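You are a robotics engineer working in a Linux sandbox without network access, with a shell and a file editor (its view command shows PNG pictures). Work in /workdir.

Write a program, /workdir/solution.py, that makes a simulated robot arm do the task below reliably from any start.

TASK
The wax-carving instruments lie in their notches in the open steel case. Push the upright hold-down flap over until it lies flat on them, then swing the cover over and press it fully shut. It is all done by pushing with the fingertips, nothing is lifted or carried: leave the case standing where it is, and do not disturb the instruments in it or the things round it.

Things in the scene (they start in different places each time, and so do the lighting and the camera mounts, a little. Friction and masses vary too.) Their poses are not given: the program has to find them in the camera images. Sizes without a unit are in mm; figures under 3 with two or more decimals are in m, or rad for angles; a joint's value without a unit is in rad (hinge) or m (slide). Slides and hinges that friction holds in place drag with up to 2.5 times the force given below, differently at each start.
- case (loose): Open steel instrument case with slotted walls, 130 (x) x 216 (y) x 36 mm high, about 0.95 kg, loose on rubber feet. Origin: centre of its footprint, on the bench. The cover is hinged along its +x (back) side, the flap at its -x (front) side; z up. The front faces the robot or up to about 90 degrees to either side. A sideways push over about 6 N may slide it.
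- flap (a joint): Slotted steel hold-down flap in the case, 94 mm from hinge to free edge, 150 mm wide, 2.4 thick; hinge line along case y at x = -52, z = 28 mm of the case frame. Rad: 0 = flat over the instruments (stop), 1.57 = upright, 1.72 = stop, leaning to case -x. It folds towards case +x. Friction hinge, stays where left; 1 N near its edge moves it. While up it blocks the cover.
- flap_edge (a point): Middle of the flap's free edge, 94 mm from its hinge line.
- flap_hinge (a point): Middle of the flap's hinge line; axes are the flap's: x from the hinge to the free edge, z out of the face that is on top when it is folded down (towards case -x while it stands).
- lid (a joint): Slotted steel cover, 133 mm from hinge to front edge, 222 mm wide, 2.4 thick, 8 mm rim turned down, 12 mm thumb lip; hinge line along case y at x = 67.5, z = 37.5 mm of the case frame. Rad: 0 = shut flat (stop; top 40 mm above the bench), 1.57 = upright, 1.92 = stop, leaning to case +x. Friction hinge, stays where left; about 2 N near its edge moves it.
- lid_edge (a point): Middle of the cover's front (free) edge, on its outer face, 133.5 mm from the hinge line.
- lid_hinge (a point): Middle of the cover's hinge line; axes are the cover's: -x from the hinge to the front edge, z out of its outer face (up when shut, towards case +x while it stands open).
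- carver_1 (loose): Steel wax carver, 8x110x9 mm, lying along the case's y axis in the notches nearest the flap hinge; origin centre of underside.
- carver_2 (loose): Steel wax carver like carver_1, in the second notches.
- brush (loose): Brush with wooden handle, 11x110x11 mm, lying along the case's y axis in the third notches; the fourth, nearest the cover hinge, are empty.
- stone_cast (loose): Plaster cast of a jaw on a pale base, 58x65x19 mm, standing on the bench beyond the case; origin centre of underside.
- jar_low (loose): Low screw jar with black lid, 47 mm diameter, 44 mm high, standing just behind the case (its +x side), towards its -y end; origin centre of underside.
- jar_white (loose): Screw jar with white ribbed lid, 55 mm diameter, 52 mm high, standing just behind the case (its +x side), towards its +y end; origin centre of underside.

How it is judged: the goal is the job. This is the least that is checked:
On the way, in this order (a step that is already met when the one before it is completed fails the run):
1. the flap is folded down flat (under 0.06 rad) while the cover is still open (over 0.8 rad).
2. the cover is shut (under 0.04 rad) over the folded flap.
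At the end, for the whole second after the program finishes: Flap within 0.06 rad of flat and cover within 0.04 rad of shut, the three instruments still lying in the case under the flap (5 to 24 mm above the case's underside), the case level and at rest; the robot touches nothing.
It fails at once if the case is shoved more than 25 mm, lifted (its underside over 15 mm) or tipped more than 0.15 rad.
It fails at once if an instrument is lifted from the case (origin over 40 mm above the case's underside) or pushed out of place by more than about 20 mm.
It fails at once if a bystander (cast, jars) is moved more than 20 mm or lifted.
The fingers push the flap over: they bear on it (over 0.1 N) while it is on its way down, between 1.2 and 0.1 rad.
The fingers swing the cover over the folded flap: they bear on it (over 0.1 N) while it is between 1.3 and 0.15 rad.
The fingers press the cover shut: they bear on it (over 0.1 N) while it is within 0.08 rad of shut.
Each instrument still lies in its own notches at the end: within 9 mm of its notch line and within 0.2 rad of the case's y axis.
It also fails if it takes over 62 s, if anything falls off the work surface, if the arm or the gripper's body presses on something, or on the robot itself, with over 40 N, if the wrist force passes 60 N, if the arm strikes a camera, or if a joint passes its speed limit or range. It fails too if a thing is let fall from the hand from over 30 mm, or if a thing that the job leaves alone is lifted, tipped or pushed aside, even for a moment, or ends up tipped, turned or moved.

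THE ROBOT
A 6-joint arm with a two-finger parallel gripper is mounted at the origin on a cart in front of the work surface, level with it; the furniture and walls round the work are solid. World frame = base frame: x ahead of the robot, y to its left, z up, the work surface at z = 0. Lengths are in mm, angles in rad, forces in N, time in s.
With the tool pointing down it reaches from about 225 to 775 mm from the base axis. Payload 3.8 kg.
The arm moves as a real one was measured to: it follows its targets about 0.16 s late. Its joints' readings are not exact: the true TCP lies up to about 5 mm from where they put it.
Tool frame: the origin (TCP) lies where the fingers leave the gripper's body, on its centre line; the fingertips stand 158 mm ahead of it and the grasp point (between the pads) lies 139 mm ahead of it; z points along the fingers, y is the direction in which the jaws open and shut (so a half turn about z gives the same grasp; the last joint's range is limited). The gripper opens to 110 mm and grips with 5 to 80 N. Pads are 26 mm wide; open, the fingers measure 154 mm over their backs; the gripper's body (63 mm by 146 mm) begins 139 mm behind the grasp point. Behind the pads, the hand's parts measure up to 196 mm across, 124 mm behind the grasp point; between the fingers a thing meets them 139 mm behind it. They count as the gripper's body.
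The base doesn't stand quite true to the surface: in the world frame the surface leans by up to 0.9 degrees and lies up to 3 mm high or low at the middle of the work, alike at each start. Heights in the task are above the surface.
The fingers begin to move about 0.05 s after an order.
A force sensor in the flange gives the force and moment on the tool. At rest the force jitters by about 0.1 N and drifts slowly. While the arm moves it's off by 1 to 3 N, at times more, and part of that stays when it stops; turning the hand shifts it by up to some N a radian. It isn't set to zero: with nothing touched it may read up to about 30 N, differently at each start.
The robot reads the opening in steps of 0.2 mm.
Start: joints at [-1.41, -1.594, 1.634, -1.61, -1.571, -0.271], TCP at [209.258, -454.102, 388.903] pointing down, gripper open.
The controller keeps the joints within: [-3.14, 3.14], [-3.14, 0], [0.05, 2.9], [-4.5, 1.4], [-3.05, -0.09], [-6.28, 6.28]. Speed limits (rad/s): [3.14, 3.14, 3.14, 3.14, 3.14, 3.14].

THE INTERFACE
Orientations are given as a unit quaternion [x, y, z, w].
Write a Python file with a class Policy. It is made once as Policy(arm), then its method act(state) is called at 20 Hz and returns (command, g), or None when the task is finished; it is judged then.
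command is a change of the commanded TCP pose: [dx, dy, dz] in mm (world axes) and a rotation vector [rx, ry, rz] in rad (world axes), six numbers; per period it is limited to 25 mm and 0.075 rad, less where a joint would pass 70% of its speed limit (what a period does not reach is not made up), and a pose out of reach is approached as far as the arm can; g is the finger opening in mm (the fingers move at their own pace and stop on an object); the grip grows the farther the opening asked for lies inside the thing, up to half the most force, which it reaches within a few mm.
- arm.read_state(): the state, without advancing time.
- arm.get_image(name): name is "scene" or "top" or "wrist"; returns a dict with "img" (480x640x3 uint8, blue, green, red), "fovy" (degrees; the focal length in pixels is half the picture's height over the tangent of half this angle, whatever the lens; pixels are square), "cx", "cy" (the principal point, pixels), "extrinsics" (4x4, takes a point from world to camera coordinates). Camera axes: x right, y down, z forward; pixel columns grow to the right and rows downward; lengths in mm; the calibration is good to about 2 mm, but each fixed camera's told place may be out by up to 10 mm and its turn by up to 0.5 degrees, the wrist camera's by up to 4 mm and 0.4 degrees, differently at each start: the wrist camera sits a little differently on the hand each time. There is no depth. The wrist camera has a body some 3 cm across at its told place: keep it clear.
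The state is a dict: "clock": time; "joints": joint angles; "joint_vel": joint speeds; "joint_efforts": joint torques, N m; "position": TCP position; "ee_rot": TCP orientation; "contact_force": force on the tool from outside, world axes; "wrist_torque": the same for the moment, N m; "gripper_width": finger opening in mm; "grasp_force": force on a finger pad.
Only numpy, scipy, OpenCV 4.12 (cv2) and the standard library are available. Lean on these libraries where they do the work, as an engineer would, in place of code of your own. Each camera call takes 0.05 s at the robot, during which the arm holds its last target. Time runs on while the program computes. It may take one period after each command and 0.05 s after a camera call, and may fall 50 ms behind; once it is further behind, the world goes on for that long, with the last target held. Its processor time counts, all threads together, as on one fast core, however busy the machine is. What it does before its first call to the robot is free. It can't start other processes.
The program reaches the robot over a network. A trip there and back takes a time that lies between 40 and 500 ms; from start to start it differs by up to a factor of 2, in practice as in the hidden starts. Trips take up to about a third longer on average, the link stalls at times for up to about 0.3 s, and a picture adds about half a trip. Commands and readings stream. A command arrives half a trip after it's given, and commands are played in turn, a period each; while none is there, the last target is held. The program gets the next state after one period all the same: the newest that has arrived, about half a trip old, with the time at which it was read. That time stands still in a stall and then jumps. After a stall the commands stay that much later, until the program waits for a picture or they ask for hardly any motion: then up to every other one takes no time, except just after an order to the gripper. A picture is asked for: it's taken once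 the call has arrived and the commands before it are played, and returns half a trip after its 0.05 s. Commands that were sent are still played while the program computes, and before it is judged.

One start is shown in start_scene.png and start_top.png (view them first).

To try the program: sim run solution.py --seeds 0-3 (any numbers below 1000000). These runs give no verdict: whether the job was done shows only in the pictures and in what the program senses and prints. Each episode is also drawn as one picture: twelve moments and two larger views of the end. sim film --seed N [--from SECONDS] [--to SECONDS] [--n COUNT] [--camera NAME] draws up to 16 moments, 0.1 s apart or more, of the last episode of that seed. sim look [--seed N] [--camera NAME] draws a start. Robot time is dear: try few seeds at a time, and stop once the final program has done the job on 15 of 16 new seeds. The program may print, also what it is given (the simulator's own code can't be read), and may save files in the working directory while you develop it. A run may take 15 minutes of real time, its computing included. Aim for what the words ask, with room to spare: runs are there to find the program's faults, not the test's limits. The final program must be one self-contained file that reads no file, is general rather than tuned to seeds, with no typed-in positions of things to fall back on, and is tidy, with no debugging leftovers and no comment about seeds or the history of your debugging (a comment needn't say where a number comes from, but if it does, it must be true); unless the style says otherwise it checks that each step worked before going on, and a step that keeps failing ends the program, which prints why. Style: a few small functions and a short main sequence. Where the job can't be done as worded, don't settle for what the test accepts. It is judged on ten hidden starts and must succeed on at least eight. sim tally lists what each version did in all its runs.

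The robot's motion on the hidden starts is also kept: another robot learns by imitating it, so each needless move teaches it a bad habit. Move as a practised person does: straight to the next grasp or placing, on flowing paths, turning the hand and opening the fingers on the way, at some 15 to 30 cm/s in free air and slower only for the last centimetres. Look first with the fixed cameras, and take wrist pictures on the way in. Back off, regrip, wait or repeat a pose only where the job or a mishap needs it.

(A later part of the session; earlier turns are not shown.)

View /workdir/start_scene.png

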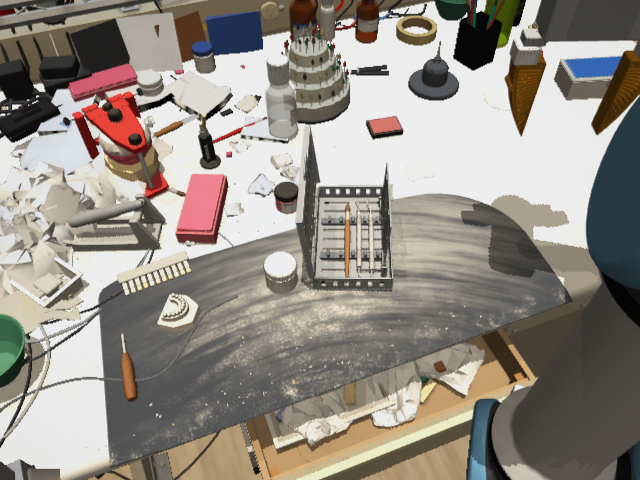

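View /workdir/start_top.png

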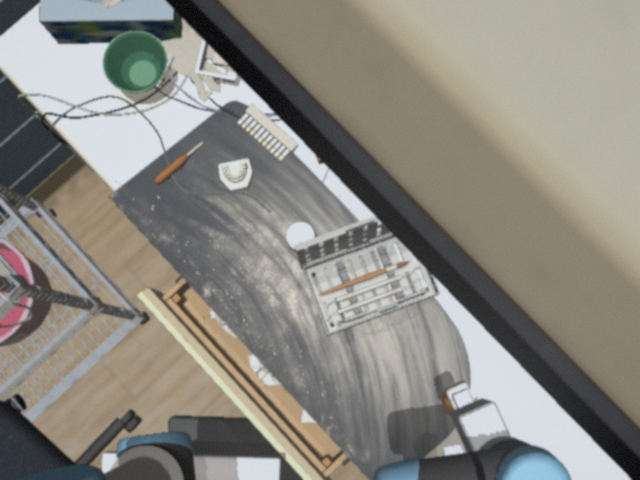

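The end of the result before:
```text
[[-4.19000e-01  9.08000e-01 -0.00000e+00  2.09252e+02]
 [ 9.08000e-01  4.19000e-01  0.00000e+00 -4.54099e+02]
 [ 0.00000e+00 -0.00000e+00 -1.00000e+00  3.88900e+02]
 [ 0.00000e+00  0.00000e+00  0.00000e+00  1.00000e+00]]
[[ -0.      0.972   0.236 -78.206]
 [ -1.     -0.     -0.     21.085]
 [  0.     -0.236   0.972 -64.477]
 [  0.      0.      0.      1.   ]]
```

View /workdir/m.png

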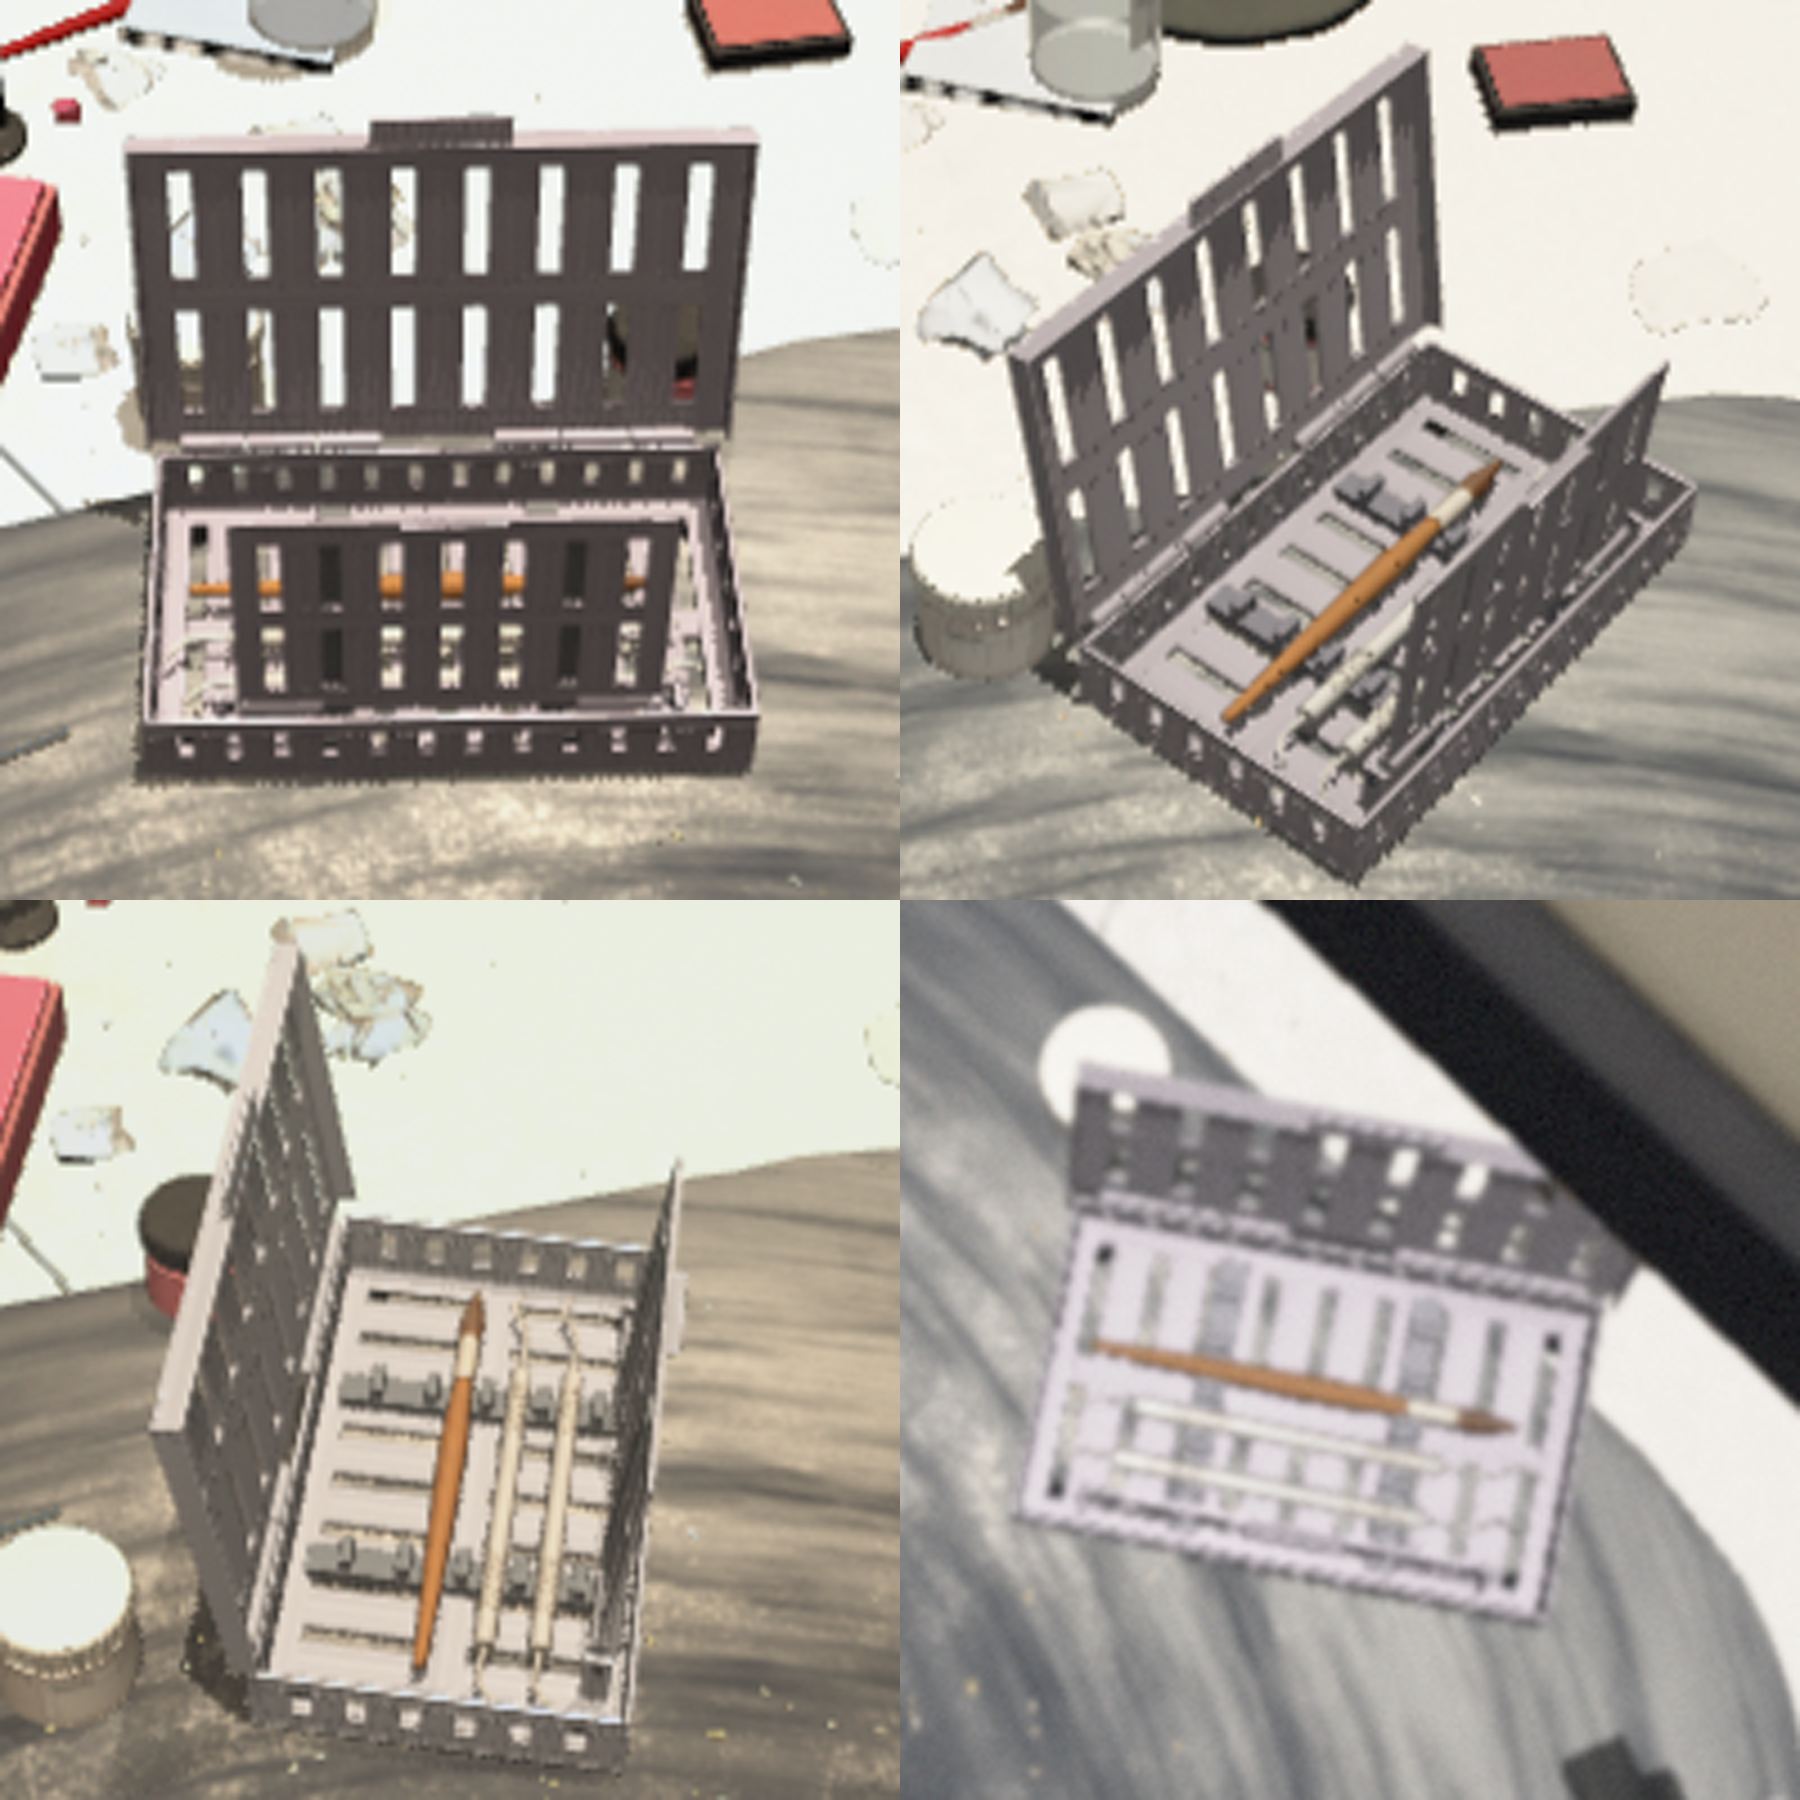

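```bash
cd /workdir; cat > dev0.py <<'E'
import cv2,numpy as np,pickle
from scipy.spatial.transform import Rotation as R
from scipy.optimize import least_squares
D=[pickle.load(open(f'data/g{i}.pkl','rb')) for i in range(12)]
def K(p):
    f=240/np.tan(np.radians(p['fovy'])/2); return np.array([[f,0,p['cx']],[0,f,p['cy']],[0,0,1]])
def proj(p,P):
    q=(P@p['extrinsics'][:3,:3].T+p['extrinsics'][:3,3])@K(p).T; return q[...,:2]/q[...,2:]
def W(c,part,P):
    P=np.array(P,float)
    if part=='lid': P=R.from_rotvec([0,c[4],0]).apply(P)+[67.5,0,37.5]
    if part=='flap': P=R.from_rotvec([0,-c[3],0]).apply(P)+[-52,0,28]
    return R.from_rotvec([0,0,c[2]]).apply(P)+[c[0],c[1],c[5]]
if __name__=='__main__':
  # hand-picked corners in the zoomed picture
  def px(x,y,x0,y0): return [(x+.5)/4.5-.5+x0,(y+.5)/4.5-.5+y0]
  pts=[('base',[-65,108,36],px(137,724,245,140)),('base',[-65,-108,36],px(760,713,245,140)),('base',[65,108,36],px(157,452,245,140)),('base',[65,-108,36],px(718,447,245,140)),
   ('lid',[-133.5,111,2.5],px(126,138,245,140)),('lid',[-133.5,-111,2.5],px(757,127,245,140)),('flap',[94,75,0],px(228,526,245,140)),('flap',[94,-75,0],px(679,520,245,140))]
  p=D[5]['scene']
  f=lambda c:np.concatenate([proj(p,W(c,a,[b]))[0]-u for a,b,u in pts])
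  r=least_squares(f,[400,-300,-1,1.6,1.7,0]);print(r.x,r.fun.round(1));c=r.x
  out=[]
  for part,xs,z in (('lid',(-160,10),1),('flap',(-10,110),0),('base',(-80,80),4)):
    X,Y=np.meshgrid(np.arange(*xs,.2),np.arange(-125,125,.2),indexing='ij')
    uv=proj(p,W(c,part,np.c_[X.ravel(),Y.ravel(),np.full(X.size,z)])).reshape(*X.shape,2).astype('f4')
    im=cv2.remap(p['img'],uv,None,cv2.INTER_CUBIC)
    for x in range(xs[0],xs[1],10): cv2.putText(im,str(x),(0,(x-xs[0])*5+4),0,.4,(0,0,255));cv2.line(im,(35,(x-xs[0])*5),(60,(x-xs[0])*5),(0,0,255))
    for y in range(-120,121,10): cv2.putText(im,str(y),((y+125)*5-10,12),0,.4,(0,0,255));cv2.line(im,((y+125)*5,15),((y+125)*5,40),(0,0,255))
    out.append(im)
  cv2.imwrite('m.png',np.vstack(out[:2]))
E
python3 dev0.py
```

View /workdir/m.png

```text
[ 505.30426939 -235.60032602   -1.07270574    1.52259977    1.75349677
   -2.79545012] [ 1.   0.3 -0.4  0.8  0.2 -0.2  0.5 -1.   0.  -0.1 -0.4  0.2 -0.9  0.1
  0.  -0.1]
```

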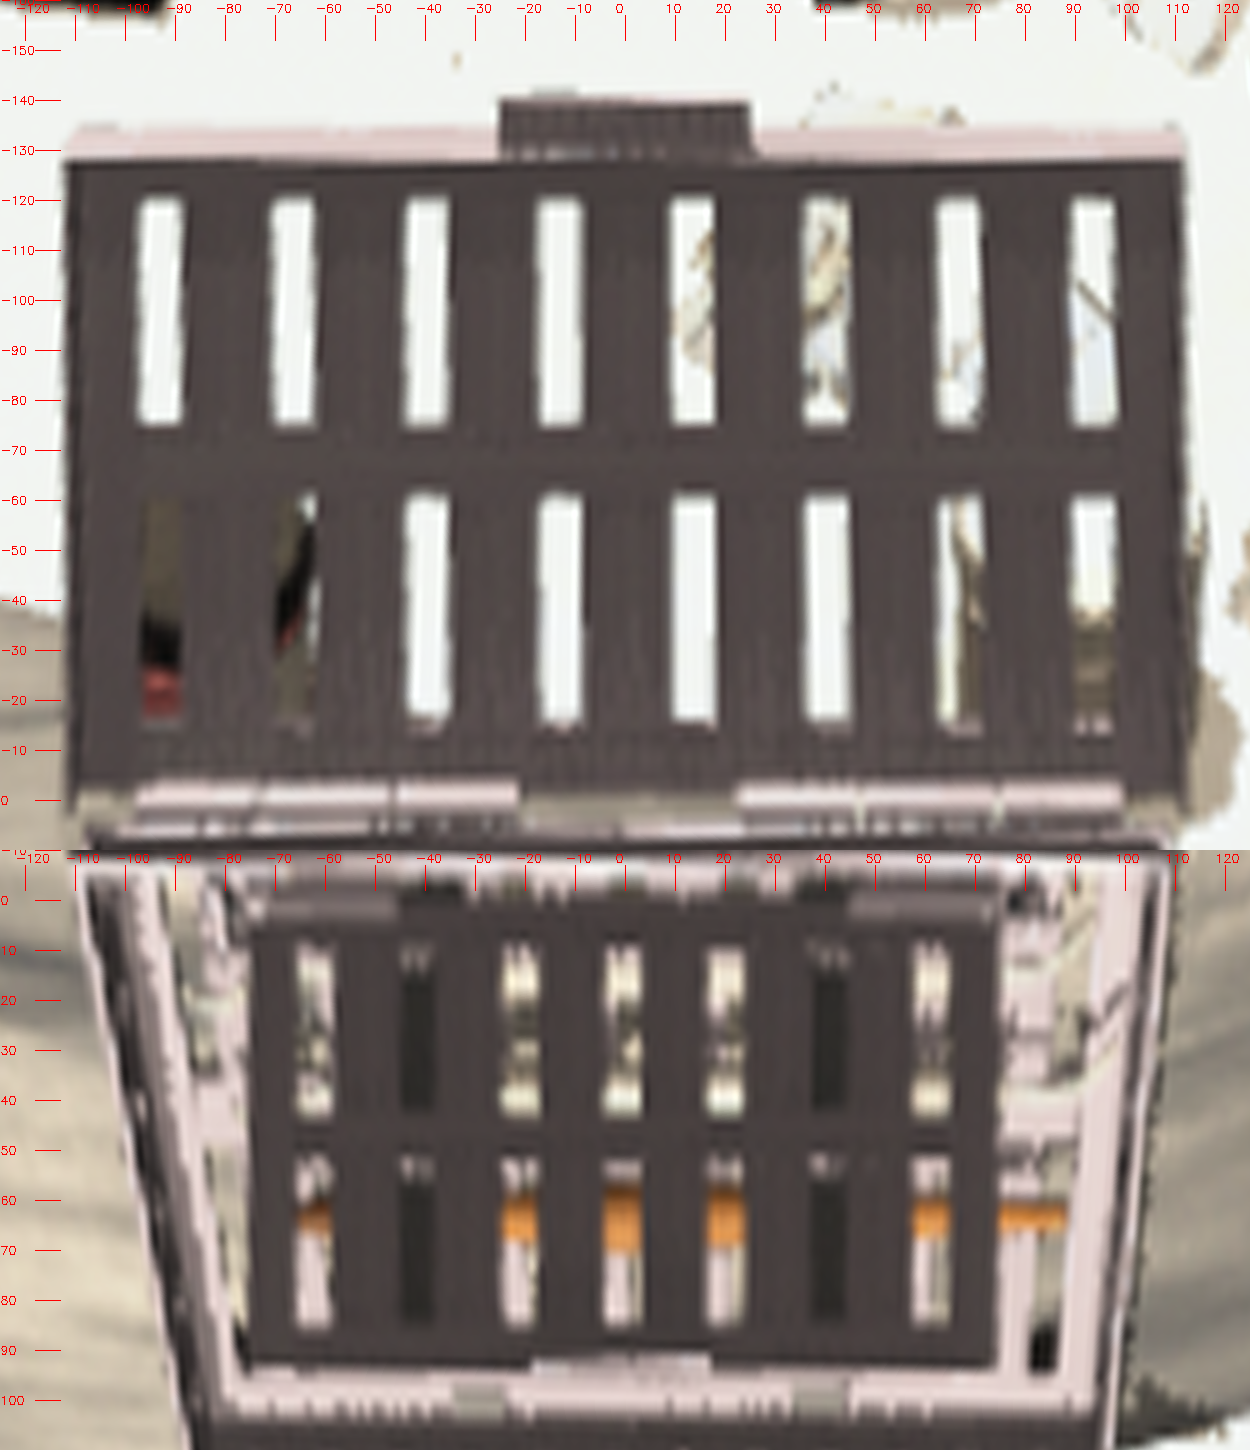

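```bash
cd /workdir; cat > dev1.py <<'E'
from dev0 import *
def px(x,y,x0,y0): return [(x+.5)/4.5-.5+x0,(y+.5)/4.5-.5+y0]
o=(240,165)
pts=[('base',[-65,108,36],px(630,820,*o)),('base',[65,108,36],px(250,778,*o)),('base',[65,-108,36],px(338,316,*o)),('lid',[-133.5,111,2.5],px(151,525,*o)),('lid',[-133.5,-111,2.5],px(277,52,*o)),('flap',[94,-75,0],px(679,260,*o))]
p=D[8]['scene']
f=lambda c:np.r_[np.concatenate([proj(p,W(c,a,[b]))[0]-u for a,b,u in pts]),c[5]/5]
r=least_squares(f,[400,-300,0,1.6,1.7,0]);print(r.x,r.fun.round(1));c=r.x
def rect(p,c,xs,fn):
    X,Y=np.meshgrid(np.arange(*xs,.2),np.arange(-125,125,.2),indexing='ij')
    uv=proj(p,W(c,'base',fn(X.ravel(),Y.ravel()))).reshape(*X.shape,2).astype('f4')
    im=cv2.remap(p['img'],uv,None,cv2.INTER_CUBIC)
    for x in range(xs[0],xs[1],10): cv2.putText(im,str(x),(0,(x-xs[0])*5+4),0,.4,(0,0,255));cv2.line(im,(35,(x-xs[0])*5),(60,(x-xs[0])*5),(0,0,255))
    for y in range(-120,121,10): cv2.putText(im,str(y),((y+125)*5-10,12),0,.4,(0,0,255));cv2.line(im,((y+125)*5,15),((y+125)*5,40),(0,0,255))
    return im
c5=[505.304,-235.6,-1.0727,1.5226,1.7535,-2.795]
cv2.imwrite('m.png',np.vstack([rect(p,c,(-80,80),lambda X,Y:np.c_[X,Y,0*X+4]),rect(p,c,(-10,50),lambda X,Y:np.c_[Y,0*X+108,X]),rect(D[5]['scene'],c5,(-10,50),lambda X,Y:np.c_[0*X-65,Y,X])]))
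# fingers
st=D[0]['state'];T=np.eye(4);T[:3,:3]=R.from_quat(st['ee_rot']).as_matrix();T[:3,3]=st['position']
w=D[0]['wrist'];C=np.linalg.inv(T)@np.linalg.inv(w['extrinsics'])
for u in [(270,255),(105,360),(245,360),(436,255),(640,338),(545,360),(270,292),(435,290)]:
    d=C[:3,:3]@np.linalg.solve(K(w),[*u,1]); print(u,(C[:3,3]+d*(-13-C[0,3])/d[0]).round(1),(C[:3,3]+d*(158-C[2,3])/d[2]).round(1))
p=D[0]['scene'];C=np.linalg.inv(p['extrinsics'])
for u in [(283,133),(320,105),(210,165),(195,230),(437,92)]:
    d=C[:3,:3]@np.linalg.solve(K(p),[*u,1]); print(u,(C[:3,3]-d*C[2,3]/d[2]).round())
E
python3 dev1.py
```

View /workdir/m.png

```text
[ 4.80509782e+02 -2.17710573e+02  3.87787355e-01  1.69057410e+00
  1.70821257e+00 -4.45696076e+00] [-0.3  0.3 -0.6 -0.7  0.9 -0.5  0.3  2.  -0.4 -0.7  0.2 -0.9 -0.9]
(270, 255) [-13.   52.3 144.6] [ -8.8  54.3 158. ]
(105, 360) [-13.   89.1  32.8] [ 70.9 176.8 158. ]
(245, 360) [-13.   44.7  32.8] [ 70.9  75.1 158. ]
(436, 255) [-13.  -52.6 144.7] [ -8.8 -57.3 158. ]
(640, 338) [-13.  -92.7  46. ] [  53.1 -207.9  158. ]
(545, 360) [-13.  -50.6  32.9] [  70.8 -142.8  158. ]
(270, 292) [-13.   44.2  86.5] [ 17.9  55.2 158. ]
(435, 290) [-13.  -33.9  88.9] [ 16.4 -58.6 158. ]
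(283, 133) [ 712. -543.    0.]
(320, 105) [ 680. -659.    0.]
(210, 165) [ 801. -399.    0.]
(195, 230) [ 735. -240.    0.]
(437, 92) [ 458. -802.    0.]
```

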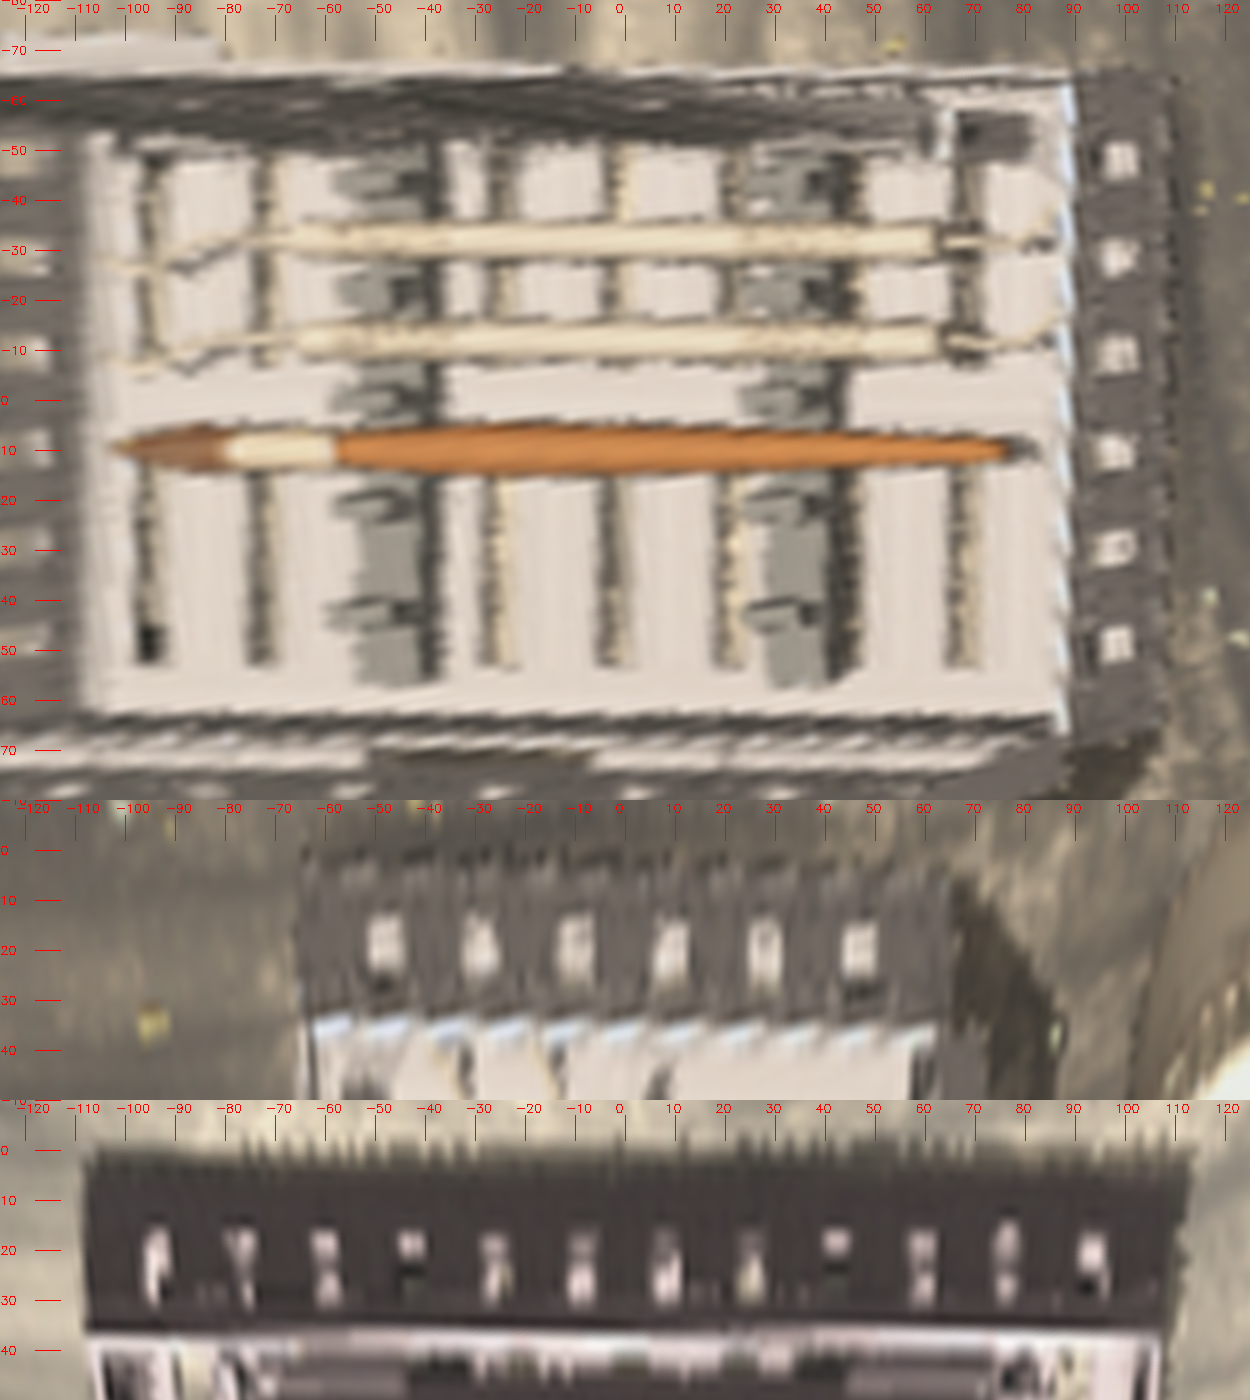

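```bash
cd /workdir; cat > vis.py <<'E'
from collections import deque, namedtuple

import cv2
import numpy as np
from scipy.optimize import least_squares
from scipy.spatial.transform import Rotation

# A case estimate is the array [x, y, z, yaw, flap angle, cover angle].
YAW, FLAP_ANGLE, COVER_ANGLE = 3, 4, 5

# A hinged plate: hinge (x, z) in the case frame, the way it folds along case x, its length,
# the height of its upper face over the hinge when flat, and its angle's place in the estimate.
Plate = namedtuple("Plate", "name hinge fold length face index")
FLAP = Plate("flap", (-52.0, 28.0), 1, 94.0, 1.2, FLAP_ANGLE)
COVER = Plate("cover", (67.5, 37.5), -1, 133.5, 2.5, COVER_ANGLE)
BRUSH_HANDLE = np.array([10.0, 15.0, 18.0])  # middle of the orange handle, case frame


class Failed(Exception):
    """The job cannot go on; the message says why."""


# ---------------------------------------------------------------- model of the case

def outline(a, b):
    """The four sides of the rectangle with opposite corners a and b, parallel to two axes."""
    a, b = np.array(a, float), np.array(b, float)
    side = (b - a) * np.eye(3)[np.flatnonzero(b - a)[0]]
    return [(a, a + side), (a + side, b), (b, b - side), (b - side, a)]


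def slots(count, pitch, width, a, b, axis=1):
    """The sides of a centred row of slots that run from a to b."""
    along = np.eye(3)[axis]
    return [side for c in (np.arange(count) - (count - 1) / 2) * pitch
            for side in outline(a + along * (c - width / 2), b + along * (c + width / 2))]


def sample(sides, spacing):
    """Points along the sides, each paired with a point 1 mm farther on: shape (n, 2, 3)."""
    pairs = []
    for a, b in sides:
        length = np.linalg.norm(b - a)
        n = int(round(length / spacing))
        pairs += [(p, p + (b - a) / length) for p in (a + (b - a) * (i + 0.5) / n for i in range(n))]
    return np.array(pairs)


WALLS = ([((x, -108, 3), (x, 108, 36)) for x in (-65, 65)]
         + [((-65, y, 3), (65, y, 36)) for y in (-108, 108)])
SHEETS = {None: WALLS, FLAP: [((0, -75, 0), (94, 75, 0))], COVER: [((0, -111, 1), (133, 111, 1))]}
SLOTS = {
    None: slots(9, 23.3, 6, (6, 0, 4), (53, 0, 4))
    + [s for x in (-65, 65) for s in slots(12, 17, 6, (x, 0, 14), (x, 0, 30))]
    + [s for y in (-108, 108) for s in slots(6, 19, 7, (0, y, 14), (0, y, 30), axis=0)],
    FLAP: [s for a, b in ((8, 43), (51, 86)) for s in slots(7, 20.6, 7.5, (a, 0, 0), (b, 0, 0))],
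    COVER: [s for a, b in ((13, 61), (73, 121)) for s in slots(8, 26.7, 9, (a, 0, 1), (b, 0, 1))],
}
EDGES = {part: np.vstack([sample([s for sheet in SHEETS[part] for s in outline(*sheet)], 8),
                          sample(SLOTS[part], 16)]) for part in SHEETS}


def on_plate(plate, angle, points):
    """Plate coordinates (out from the hinge, along it, out of the upper face) to the case frame."""
    c, s = np.cos(angle), np.sin(angle)
    axes = np.array([[plate.fold * c, 0, s], [0, 1, 0], [-plate.fold * s, 0, c]])
    return np.asarray(points, float) @ axes + (plate.hinge[0], 0, plate.hinge[1])


def to_world(case, points, part=None):
    """Points of the case's body, or of one of its plates, in the world frame."""
    if part:
        points = on_plate(part, case[part.index], points)
    c, s = np.cos(case[YAW]), np.sin(case[YAW])
    return np.asarray(points, float) @ np.array([[c, s, 0], [-s, c, 0], [0, 0, 1]]) + case[:3]


def unhidden(case, part, eye):
    """Those of the part's EDGES that no sheet of the case hides from the eye."""
    points = to_world(case, EDGES[part][:, 0], part)
    rays = eye - points
    rays /= np.linalg.norm(rays, axis=1, keepdims=True)
    free = np.ones(len(points), bool)
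    for owner, sheets in SHEETS.items():
        for sheet in sheets:
            a, b, _, d = to_world(case, [side[0] for side in outline(*sheet)], owner)
            dual = np.linalg.inv([b - a, d - a, np.cross(b - a, d - a)])
            start, step = (points - a) @ dual, rays @ dual
            distance = -start[:, 2] / (step[:, 2] + 1e-15)
            hit = start[:, :2] + distance[:, None] * step[:, :2]
            free &= ~((distance > 4) & (np.abs(hit - 0.5) < 0.5).all(axis=1))
    return EDGES[part][free]


# ---------------------------------------------------------------- vision

class View:
    """One picture with its calibration and its brightness gradient."""

    def __init__(self, picture):
        self.image = picture["img"]
        f = self.image.shape[0] / 2 / np.tan(np.radians(picture["fovy"]) / 2)
        intrinsics = np.array([[f, 0, picture["cx"]], [0, f, picture["cy"]], [0, 0, 1]])
        self.matrix = intrinsics @ picture["extrinsics"][:3]
        self.eye = np.linalg.inv(picture["extrinsics"])[:3, 3]
        grey = cv2.cvtColor(self.image, cv2.COLOR_BGR2GRAY).astype(np.float32)
        grey = cv2.GaussianBlur(cv2.log(grey + 20), (0, 0), 0.8)
        self.gradient = cv2.merge([cv2.Sobel(grey, -1, 1, 0), cv2.Sobel(grey, -1, 0, 1)])

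    def project(self, points):
        q = points @ self.matrix[:, :3].T + self.matrix[:, 3]
        return q[..., :2] / q[..., 2:]

    def backproject(self, pixel, height):
        ray = np.linalg.solve(self.matrix[:, :3], (*pixel, 1))
        return self.eye + ray * (height - self.eye[2]) / ray[2]

    def edges(self, case, part):
        """The part's visible edge points: on the model, in the picture, and their normals there."""
        pairs = unhidden(case, part, self.eye)
        pixels = self.project(to_world(case, pairs, part))
        normals = (pixels[:, 1] - pixels[:, 0])[:, ::-1] * (1, -1)
        normals /= np.linalg.norm(normals, axis=1, keepdims=True) + 1e-9
        return pairs[:, 0], pixels[:, 0], normals

    def contrast(self, pixels, normals, offsets):
        """Gradient across and along each edge (rows) at each pixel offset (columns)."""
        g = cv2.remap(self.gradient, (pixels[:, None] + offsets).astype(np.float32), None, cv2.INTER_LINEAR)
        nx, ny = normals.astype(np.float32).T[:, :, None]
        return np.abs(g[..., 0] * nx + g[..., 1] * ny), np.abs(g[..., 0] * ny - g[..., 1] * nx)

    def support(self, case, part, shifts=np.zeros((1, 2))):
        """How well the part's edges match the picture at each pixel shift: 0 by chance, 1 at most."""
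        _, pixels, normals = self.edges(case, part)
        if len(pixels) == 0:
            return np.zeros(len(shifts))
        across, along = self.contrast(pixels, normals, shifts)
        return ((across - along) / (across + along + 0.3)).sum(axis=0) / len(EDGES[part])


def changed(case, index, value):
    case = case.copy()
    case[index] = value
    return case


def search(view, case, reach, angles):
    """Try pixel shifts up to `reach` and each plate's `angles`; return the best case and its score."""
    steps = np.arange(-reach, reach + 1, 1.5)
    shifts = np.dstack(np.meshgrid(steps, steps)).reshape(-1, 2)
    scores = {plate: np.array([view.support(changed(case, plate.index, a), plate, shifts) for a in angles[plate]])
              for plate in (FLAP, COVER)}
    total = view.support(case, None, shifts) + sum(s.max(axis=0) for s in scores.values()) / 2
    best = total.argmax()
    case = case.copy()
    middle = case[:3] + (0, 0, 40)
    case[:2] = view.backproject(view.project(middle) + shifts[best], middle[2])[:2]
    for plate, score in scores.items():
        case[plate.index] = angles[plate][score[:, best].argmax()]
    return case, total[best]


def refine(view, case):
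    """Pull the model's edges onto the nearest edges in the picture."""
    guess, spread = changed(case, 2, 0.0), np.array([20, 20, 1.5, 0.05, 0.03, 0.03])
    for reach in (3, 2, 1.5):
        steps = np.arange(-reach, reach + 0.1, 0.25)
        matches = []
        for part in EDGES:
            points, pixels, normals = view.edges(case, part)
            if len(points):
                across, along = view.contrast(pixels, normals, normals[:, None] * steps[:, None])
                peak = (across - along).argmax(axis=1)
                good = ((across - along).max(axis=1) > 0.15) & (peak > 0) & (peak < len(steps) - 1)
                matches.append((part, points[good], (pixels + normals * steps[peak, None])[good], normals[good]))

        def misfit(c):
            return np.concatenate([((view.project(to_world(c, points, part)) - found) * normals).sum(axis=1)
                                   for part, points, found, normals in matches] + [(c - guess) / spread])

        case = least_squares(misfit, case, x_scale=spread, loss="soft_l1", f_scale=0.5, max_nfev=4).x
    return case


def brush_guesses(top):
    """Case poses suggested by each slender orange thing in the top picture, both ways round."""
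    orange = cv2.inRange(cv2.cvtColor(top.image, cv2.COLOR_BGR2HSV), (3, 85, 50), (20, 255, 255))
    orange = cv2.morphologyEx(orange, cv2.MORPH_CLOSE, np.ones((3, 3), np.uint8))
    for contour in cv2.findContours(orange, cv2.RETR_EXTERNAL, cv2.CHAIN_APPROX_NONE)[0]:
        if not 40 < len(contour) < 300:
            continue
        points = np.array([top.backproject(p, BRUSH_HANDLE[2])[:2] for p in contour[:, 0]])
        centre = points.mean(axis=0)
        axes = np.linalg.svd(points - centre, full_matrices=False)[2]
        length, width = np.ptp(points @ axes.T, axis=0)
        if 70 < length < 200 and width < 17:
            for way in (axes[1], -axes[1]):
                case = np.array([0, 0, 0, np.arctan2(way[1], way[0]), 1.6, 1.75])
                yield changed(case, slice(0, 2), centre - to_world(case, BRUSH_HANDLE)[:2])
E
cat > t1.py <<'E'
import pickle,time,sys,glob
from vis import *
cv2.setNumThreads(1)
np.set_printoptions(precision=3,suppress=True,linewidth=160)
def draw(v,c,w=220):
    s=3;im=cv2.resize(v.image,None,fx=s,fy=s,interpolation=cv2.INTER_CUBIC)
    for part,col in zip(EDGES,((0,255,0),(0,0,255),(255,0,0))):
        for p in v.edges(c,part)[1]: cv2.circle(im,tuple(((p+.5)*s-.5).round().astype(int)),1,col,-1)
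    m=v.project(c[:3]+(0,0,60))*s
    return cv2.getRectSubPix(im,(w*s,w*s),tuple(map(float,m)))
if __name__=='__main__':
  print({k:len(v) for k,v in EDGES.items()})
  out=[]
  for i in range(12):
    d=pickle.load(open(f'data/g{i}.pkl','rb'));t=time.process_time()
    top,sc=View(d['top']),View(d['scene'])
    res=[]
    for g in brush_guesses(top):
        a,s=search(top,g,12,{FLAP:[1.5,1.65],COVER:np.arange(1.55,1.93,.06)})
        res.append((s,a,g))
    print(i,[round(r[0],2) for r in res],time.process_time()-t)
    s,a,g=max(res,key=lambda r:r[0]);a=refine(top,a)
    b,s=search(sc,a,24,{FLAP:np.arange(1.4,1.73,.04),COVER:np.arange(1.5,1.93,.03)});t1=time.process_time();b=refine(sc,b)
    print('  ',g,'\n  ',a,[top.support(a,p).round(2)[0] for p in EDGES],'\n  ',b,[sc.support(b,p).round(2)[0] for p in EDGES],time.process_time()-t,time.process_time()-t1)
    out.append(draw(sc,b))
  cv2.imwrite('m.png',np.vstack([np.hstack(out[r*3:r*3+3]) for r in range(4)]))
E
OMP_NUM_THREADS=1 python3 t1.py
```

View /workdir/m.png

```text
{None: 330, Plate(name='flap', hinge=(-52.0, 28.0), fold=1, length=94.0, face=1.2, index=4): 118, Plate(name='cover', hinge=(67.5, 37.5), fold=-1, length=133.5, face=2.5, index=5): 218}
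0 [np.float32(0.64), np.float32(0.5), np.float32(0.18), np.float32(0.04)] 0.11712256700000001
   [ 517.769 -327.53     0.       1.284    1.6      1.75 ] 
   [ 500.085 -308.26    -0.849    1.283    1.528    1.536] [np.float32(0.17), np.float32(0.52), np.float32(0.43)] 
   [ 482.082 -304.8    -10.606    1.293    1.529    1.646] [np.float32(0.21), np.float32(-0.01), np.float32(0.06)] 0.297320008 0.019628712000000048
1 [np.float32(0.36), np.float32(0.23), np.float32(0.1), np.float32(0.25), np.float32(0.44), np.float32(0.45)] 0.15143390099999998
   [ 512.783 -315.025    0.       1.505    1.6      1.75 ] 
   [ 495.092 -301.677   -3.44     1.507    1.512    1.552] [np.float32(0.15), np.float32(0.38), np.float32(0.29)] 
   [ 459.92  -302.48    -3.696    1.517    1.404    1.555] [np.float32(0.1), np.float32(0.08), np.float32(0.07)] 0.32518916600000003 0.019425964000000073
2 [np.float32(0.31), np.float32(0.18), np.float32(0.24), np.float32(0.15), np.float32(0.08), np.float32(0.09), np.float32(0.19), np.float32(0.48), np.float32(0.2), np.float32(0.08)] 0.26166201600000005
   [ 464.005 -196.06     0.       0.851    1.6      1.75 ] 
   [ 472.134 -205.781    4.121    0.844    1.643    1.759] [np.float32(0.27), np.float32(0.38), np.float32(0.22)] 
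   [ 480.659 -216.173    1.109    0.853    1.488    1.795] [np.float32(0.16), np.float32(0.35), np.float32(0.61)] 0.4418514120000001 0.018535746999999825
3 [np.float32(0.47), np.float32(0.19), np.float32(0.11), np.float32(0.06)] 0.09121200699999998
   [ 457.19  -302.665    0.      -0.212    1.6      1.75 ] 
   [ 460.128 -312.675  -20.861   -0.211    1.638    1.704] [np.float32(0.2), np.float32(0.45), np.float32(0.25)] 
   [ 460.976 -305.683  -11.106   -0.212    1.613    1.739] [np.float32(0.35), np.float32(0.32), np.float32(0.46)] 0.2921588260000001 0.021561559000000008
4 [np.float32(0.47), np.float32(0.57), np.float32(0.11), np.float32(0.05)] 0.09730532999999997
   [ 508.217 -267.559    0.      -1.671    1.6      1.75 ] 
   [ 500.639 -266.859   -0.389   -1.674    1.53     1.526] [np.float32(0.16), np.float32(0.61), np.float32(0.47)] 
   [ 505.198 -272.241   -3.166   -1.664    1.574    1.723] [np.float32(0.36), np.float32(0.37), np.float32(0.54)] 0.27829933000000007 0.02209751999999998
5 [np.float32(0.59), np.float32(0.45), np.float32(0.07), np.float32(0.07)] 0.08688088800000004
   [ 508.982 -226.624    0.      -1.077    1.6      1.75 ] 
   [ 492.939 -231.27    -4.818   -1.08     1.486    1.721] [np.float32(0.28), np.float32(0.24), np.float32(0.35)] 
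   [ 505.344 -236.235   -5.058   -1.069    1.511    1.712] [np.float32(0.47), np.float32(0.58), np.float32(0.61)] 0.2654783759999999 0.021311735999999915
6 [np.float32(0.04), np.float32(0.11), np.float32(0.61), np.float32(0.33), np.float32(0.07), np.float32(0.03)] 0.13352430699999962
   [ 491.765 -281.861    0.      -0.811    1.6      1.75 ] 
   [ 483.555 -292.945  -11.614   -0.808    1.504    1.783] [np.float32(0.26), np.float32(0.32), np.float32(0.43)] 
   [ 491.12  -287.855   -4.124   -0.813    1.489    1.729] [np.float32(0.39), np.float32(0.45), np.float32(0.51)] 0.31395728999999983 0.022164258000000103
7 [np.float32(0.5), np.float32(0.53)] 0.049777624999999937
   [ 532.696 -228.424    0.       1.898    1.6      1.75 ] 
   [ 510.122 -228.694   -1.665    1.897    1.508    1.535] [np.float32(0.14), np.float32(0.42), np.float32(0.34)] 
   [ 481.227 -219.675   -6.901    1.899    1.78     1.61 ] [np.float32(0.21), np.float32(0.0), np.float32(0.17)] 0.21580366799999995 0.020206049000000004
8 [np.float32(0.22), np.float32(0.4)] 0.04855778700000002
   [ 467.765 -213.773    0.       0.386    1.6      1.75 ] 
   [ 467.494 -216.315    1.412    0.373    1.479    1.666] [np.float32(0.23), np.float32(0.1), np.float32(0.31)] 
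   [ 481.028 -217.575   -3.263    0.384    1.688    1.649] [np.float32(0.3), np.float32(0.44), np.float32(0.3)] 0.2744405240000001 0.026994350000000278
9 [np.float32(0.27), np.float32(0.57), np.float32(0.07), np.float32(0.11)] 0.10757335499999998
   [ 506.965 -281.301    0.       0.347    1.6      1.75 ] 
   [ 513.789 -293.499  -11.917    0.35     1.528    1.647] [np.float32(0.22), np.float32(0.38), np.float32(0.42)] 
   [ 501.304 -300.008  -19.233    0.357    1.562    1.649] [np.float32(0.35), np.float32(0.47), np.float32(0.24)] 0.3635302020000002 0.03709273700000004
10 [np.float32(0.39), np.float32(0.49), np.float32(0.2), np.float32(0.08)] 0.16228083300000007
   [ 449.944 -272.548    0.      -1.816    1.6      1.75 ] 
   [ 433.076 -255.989  -13.317   -1.818    1.503    1.566] [np.float32(0.17), np.float32(0.52), np.float32(0.15)] 
   [ 453.926 -274.429   -3.061   -1.81     1.403    1.569] [np.float32(0.27), np.float32(0.49), np.float32(0.38)] 0.43216109599999974 0.03376539399999956
11 [np.float32(0.29), np.float32(0.16), np.float32(0.18), np.float32(0.08), np.float32(0.45), np.float32(0.43), np.float32(0.05), np.float32(0.06)] 0.2908087860000004
   [ 548.9   -317.443    0.       1.677    1.6      1.75 ] 
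   [ 527.136 -303.402    8.089    1.672    1.484    1.56 ] [np.float32(0.11), np.float32(0.55), np.float32(0.33)] 
   [ 504.726 -297.754    6.94     1.677    1.513    1.767] [np.float32(0.11), np.float32(0.12), np.float32(0.15)] 0.5335592729999998 0.034086120999999636
```

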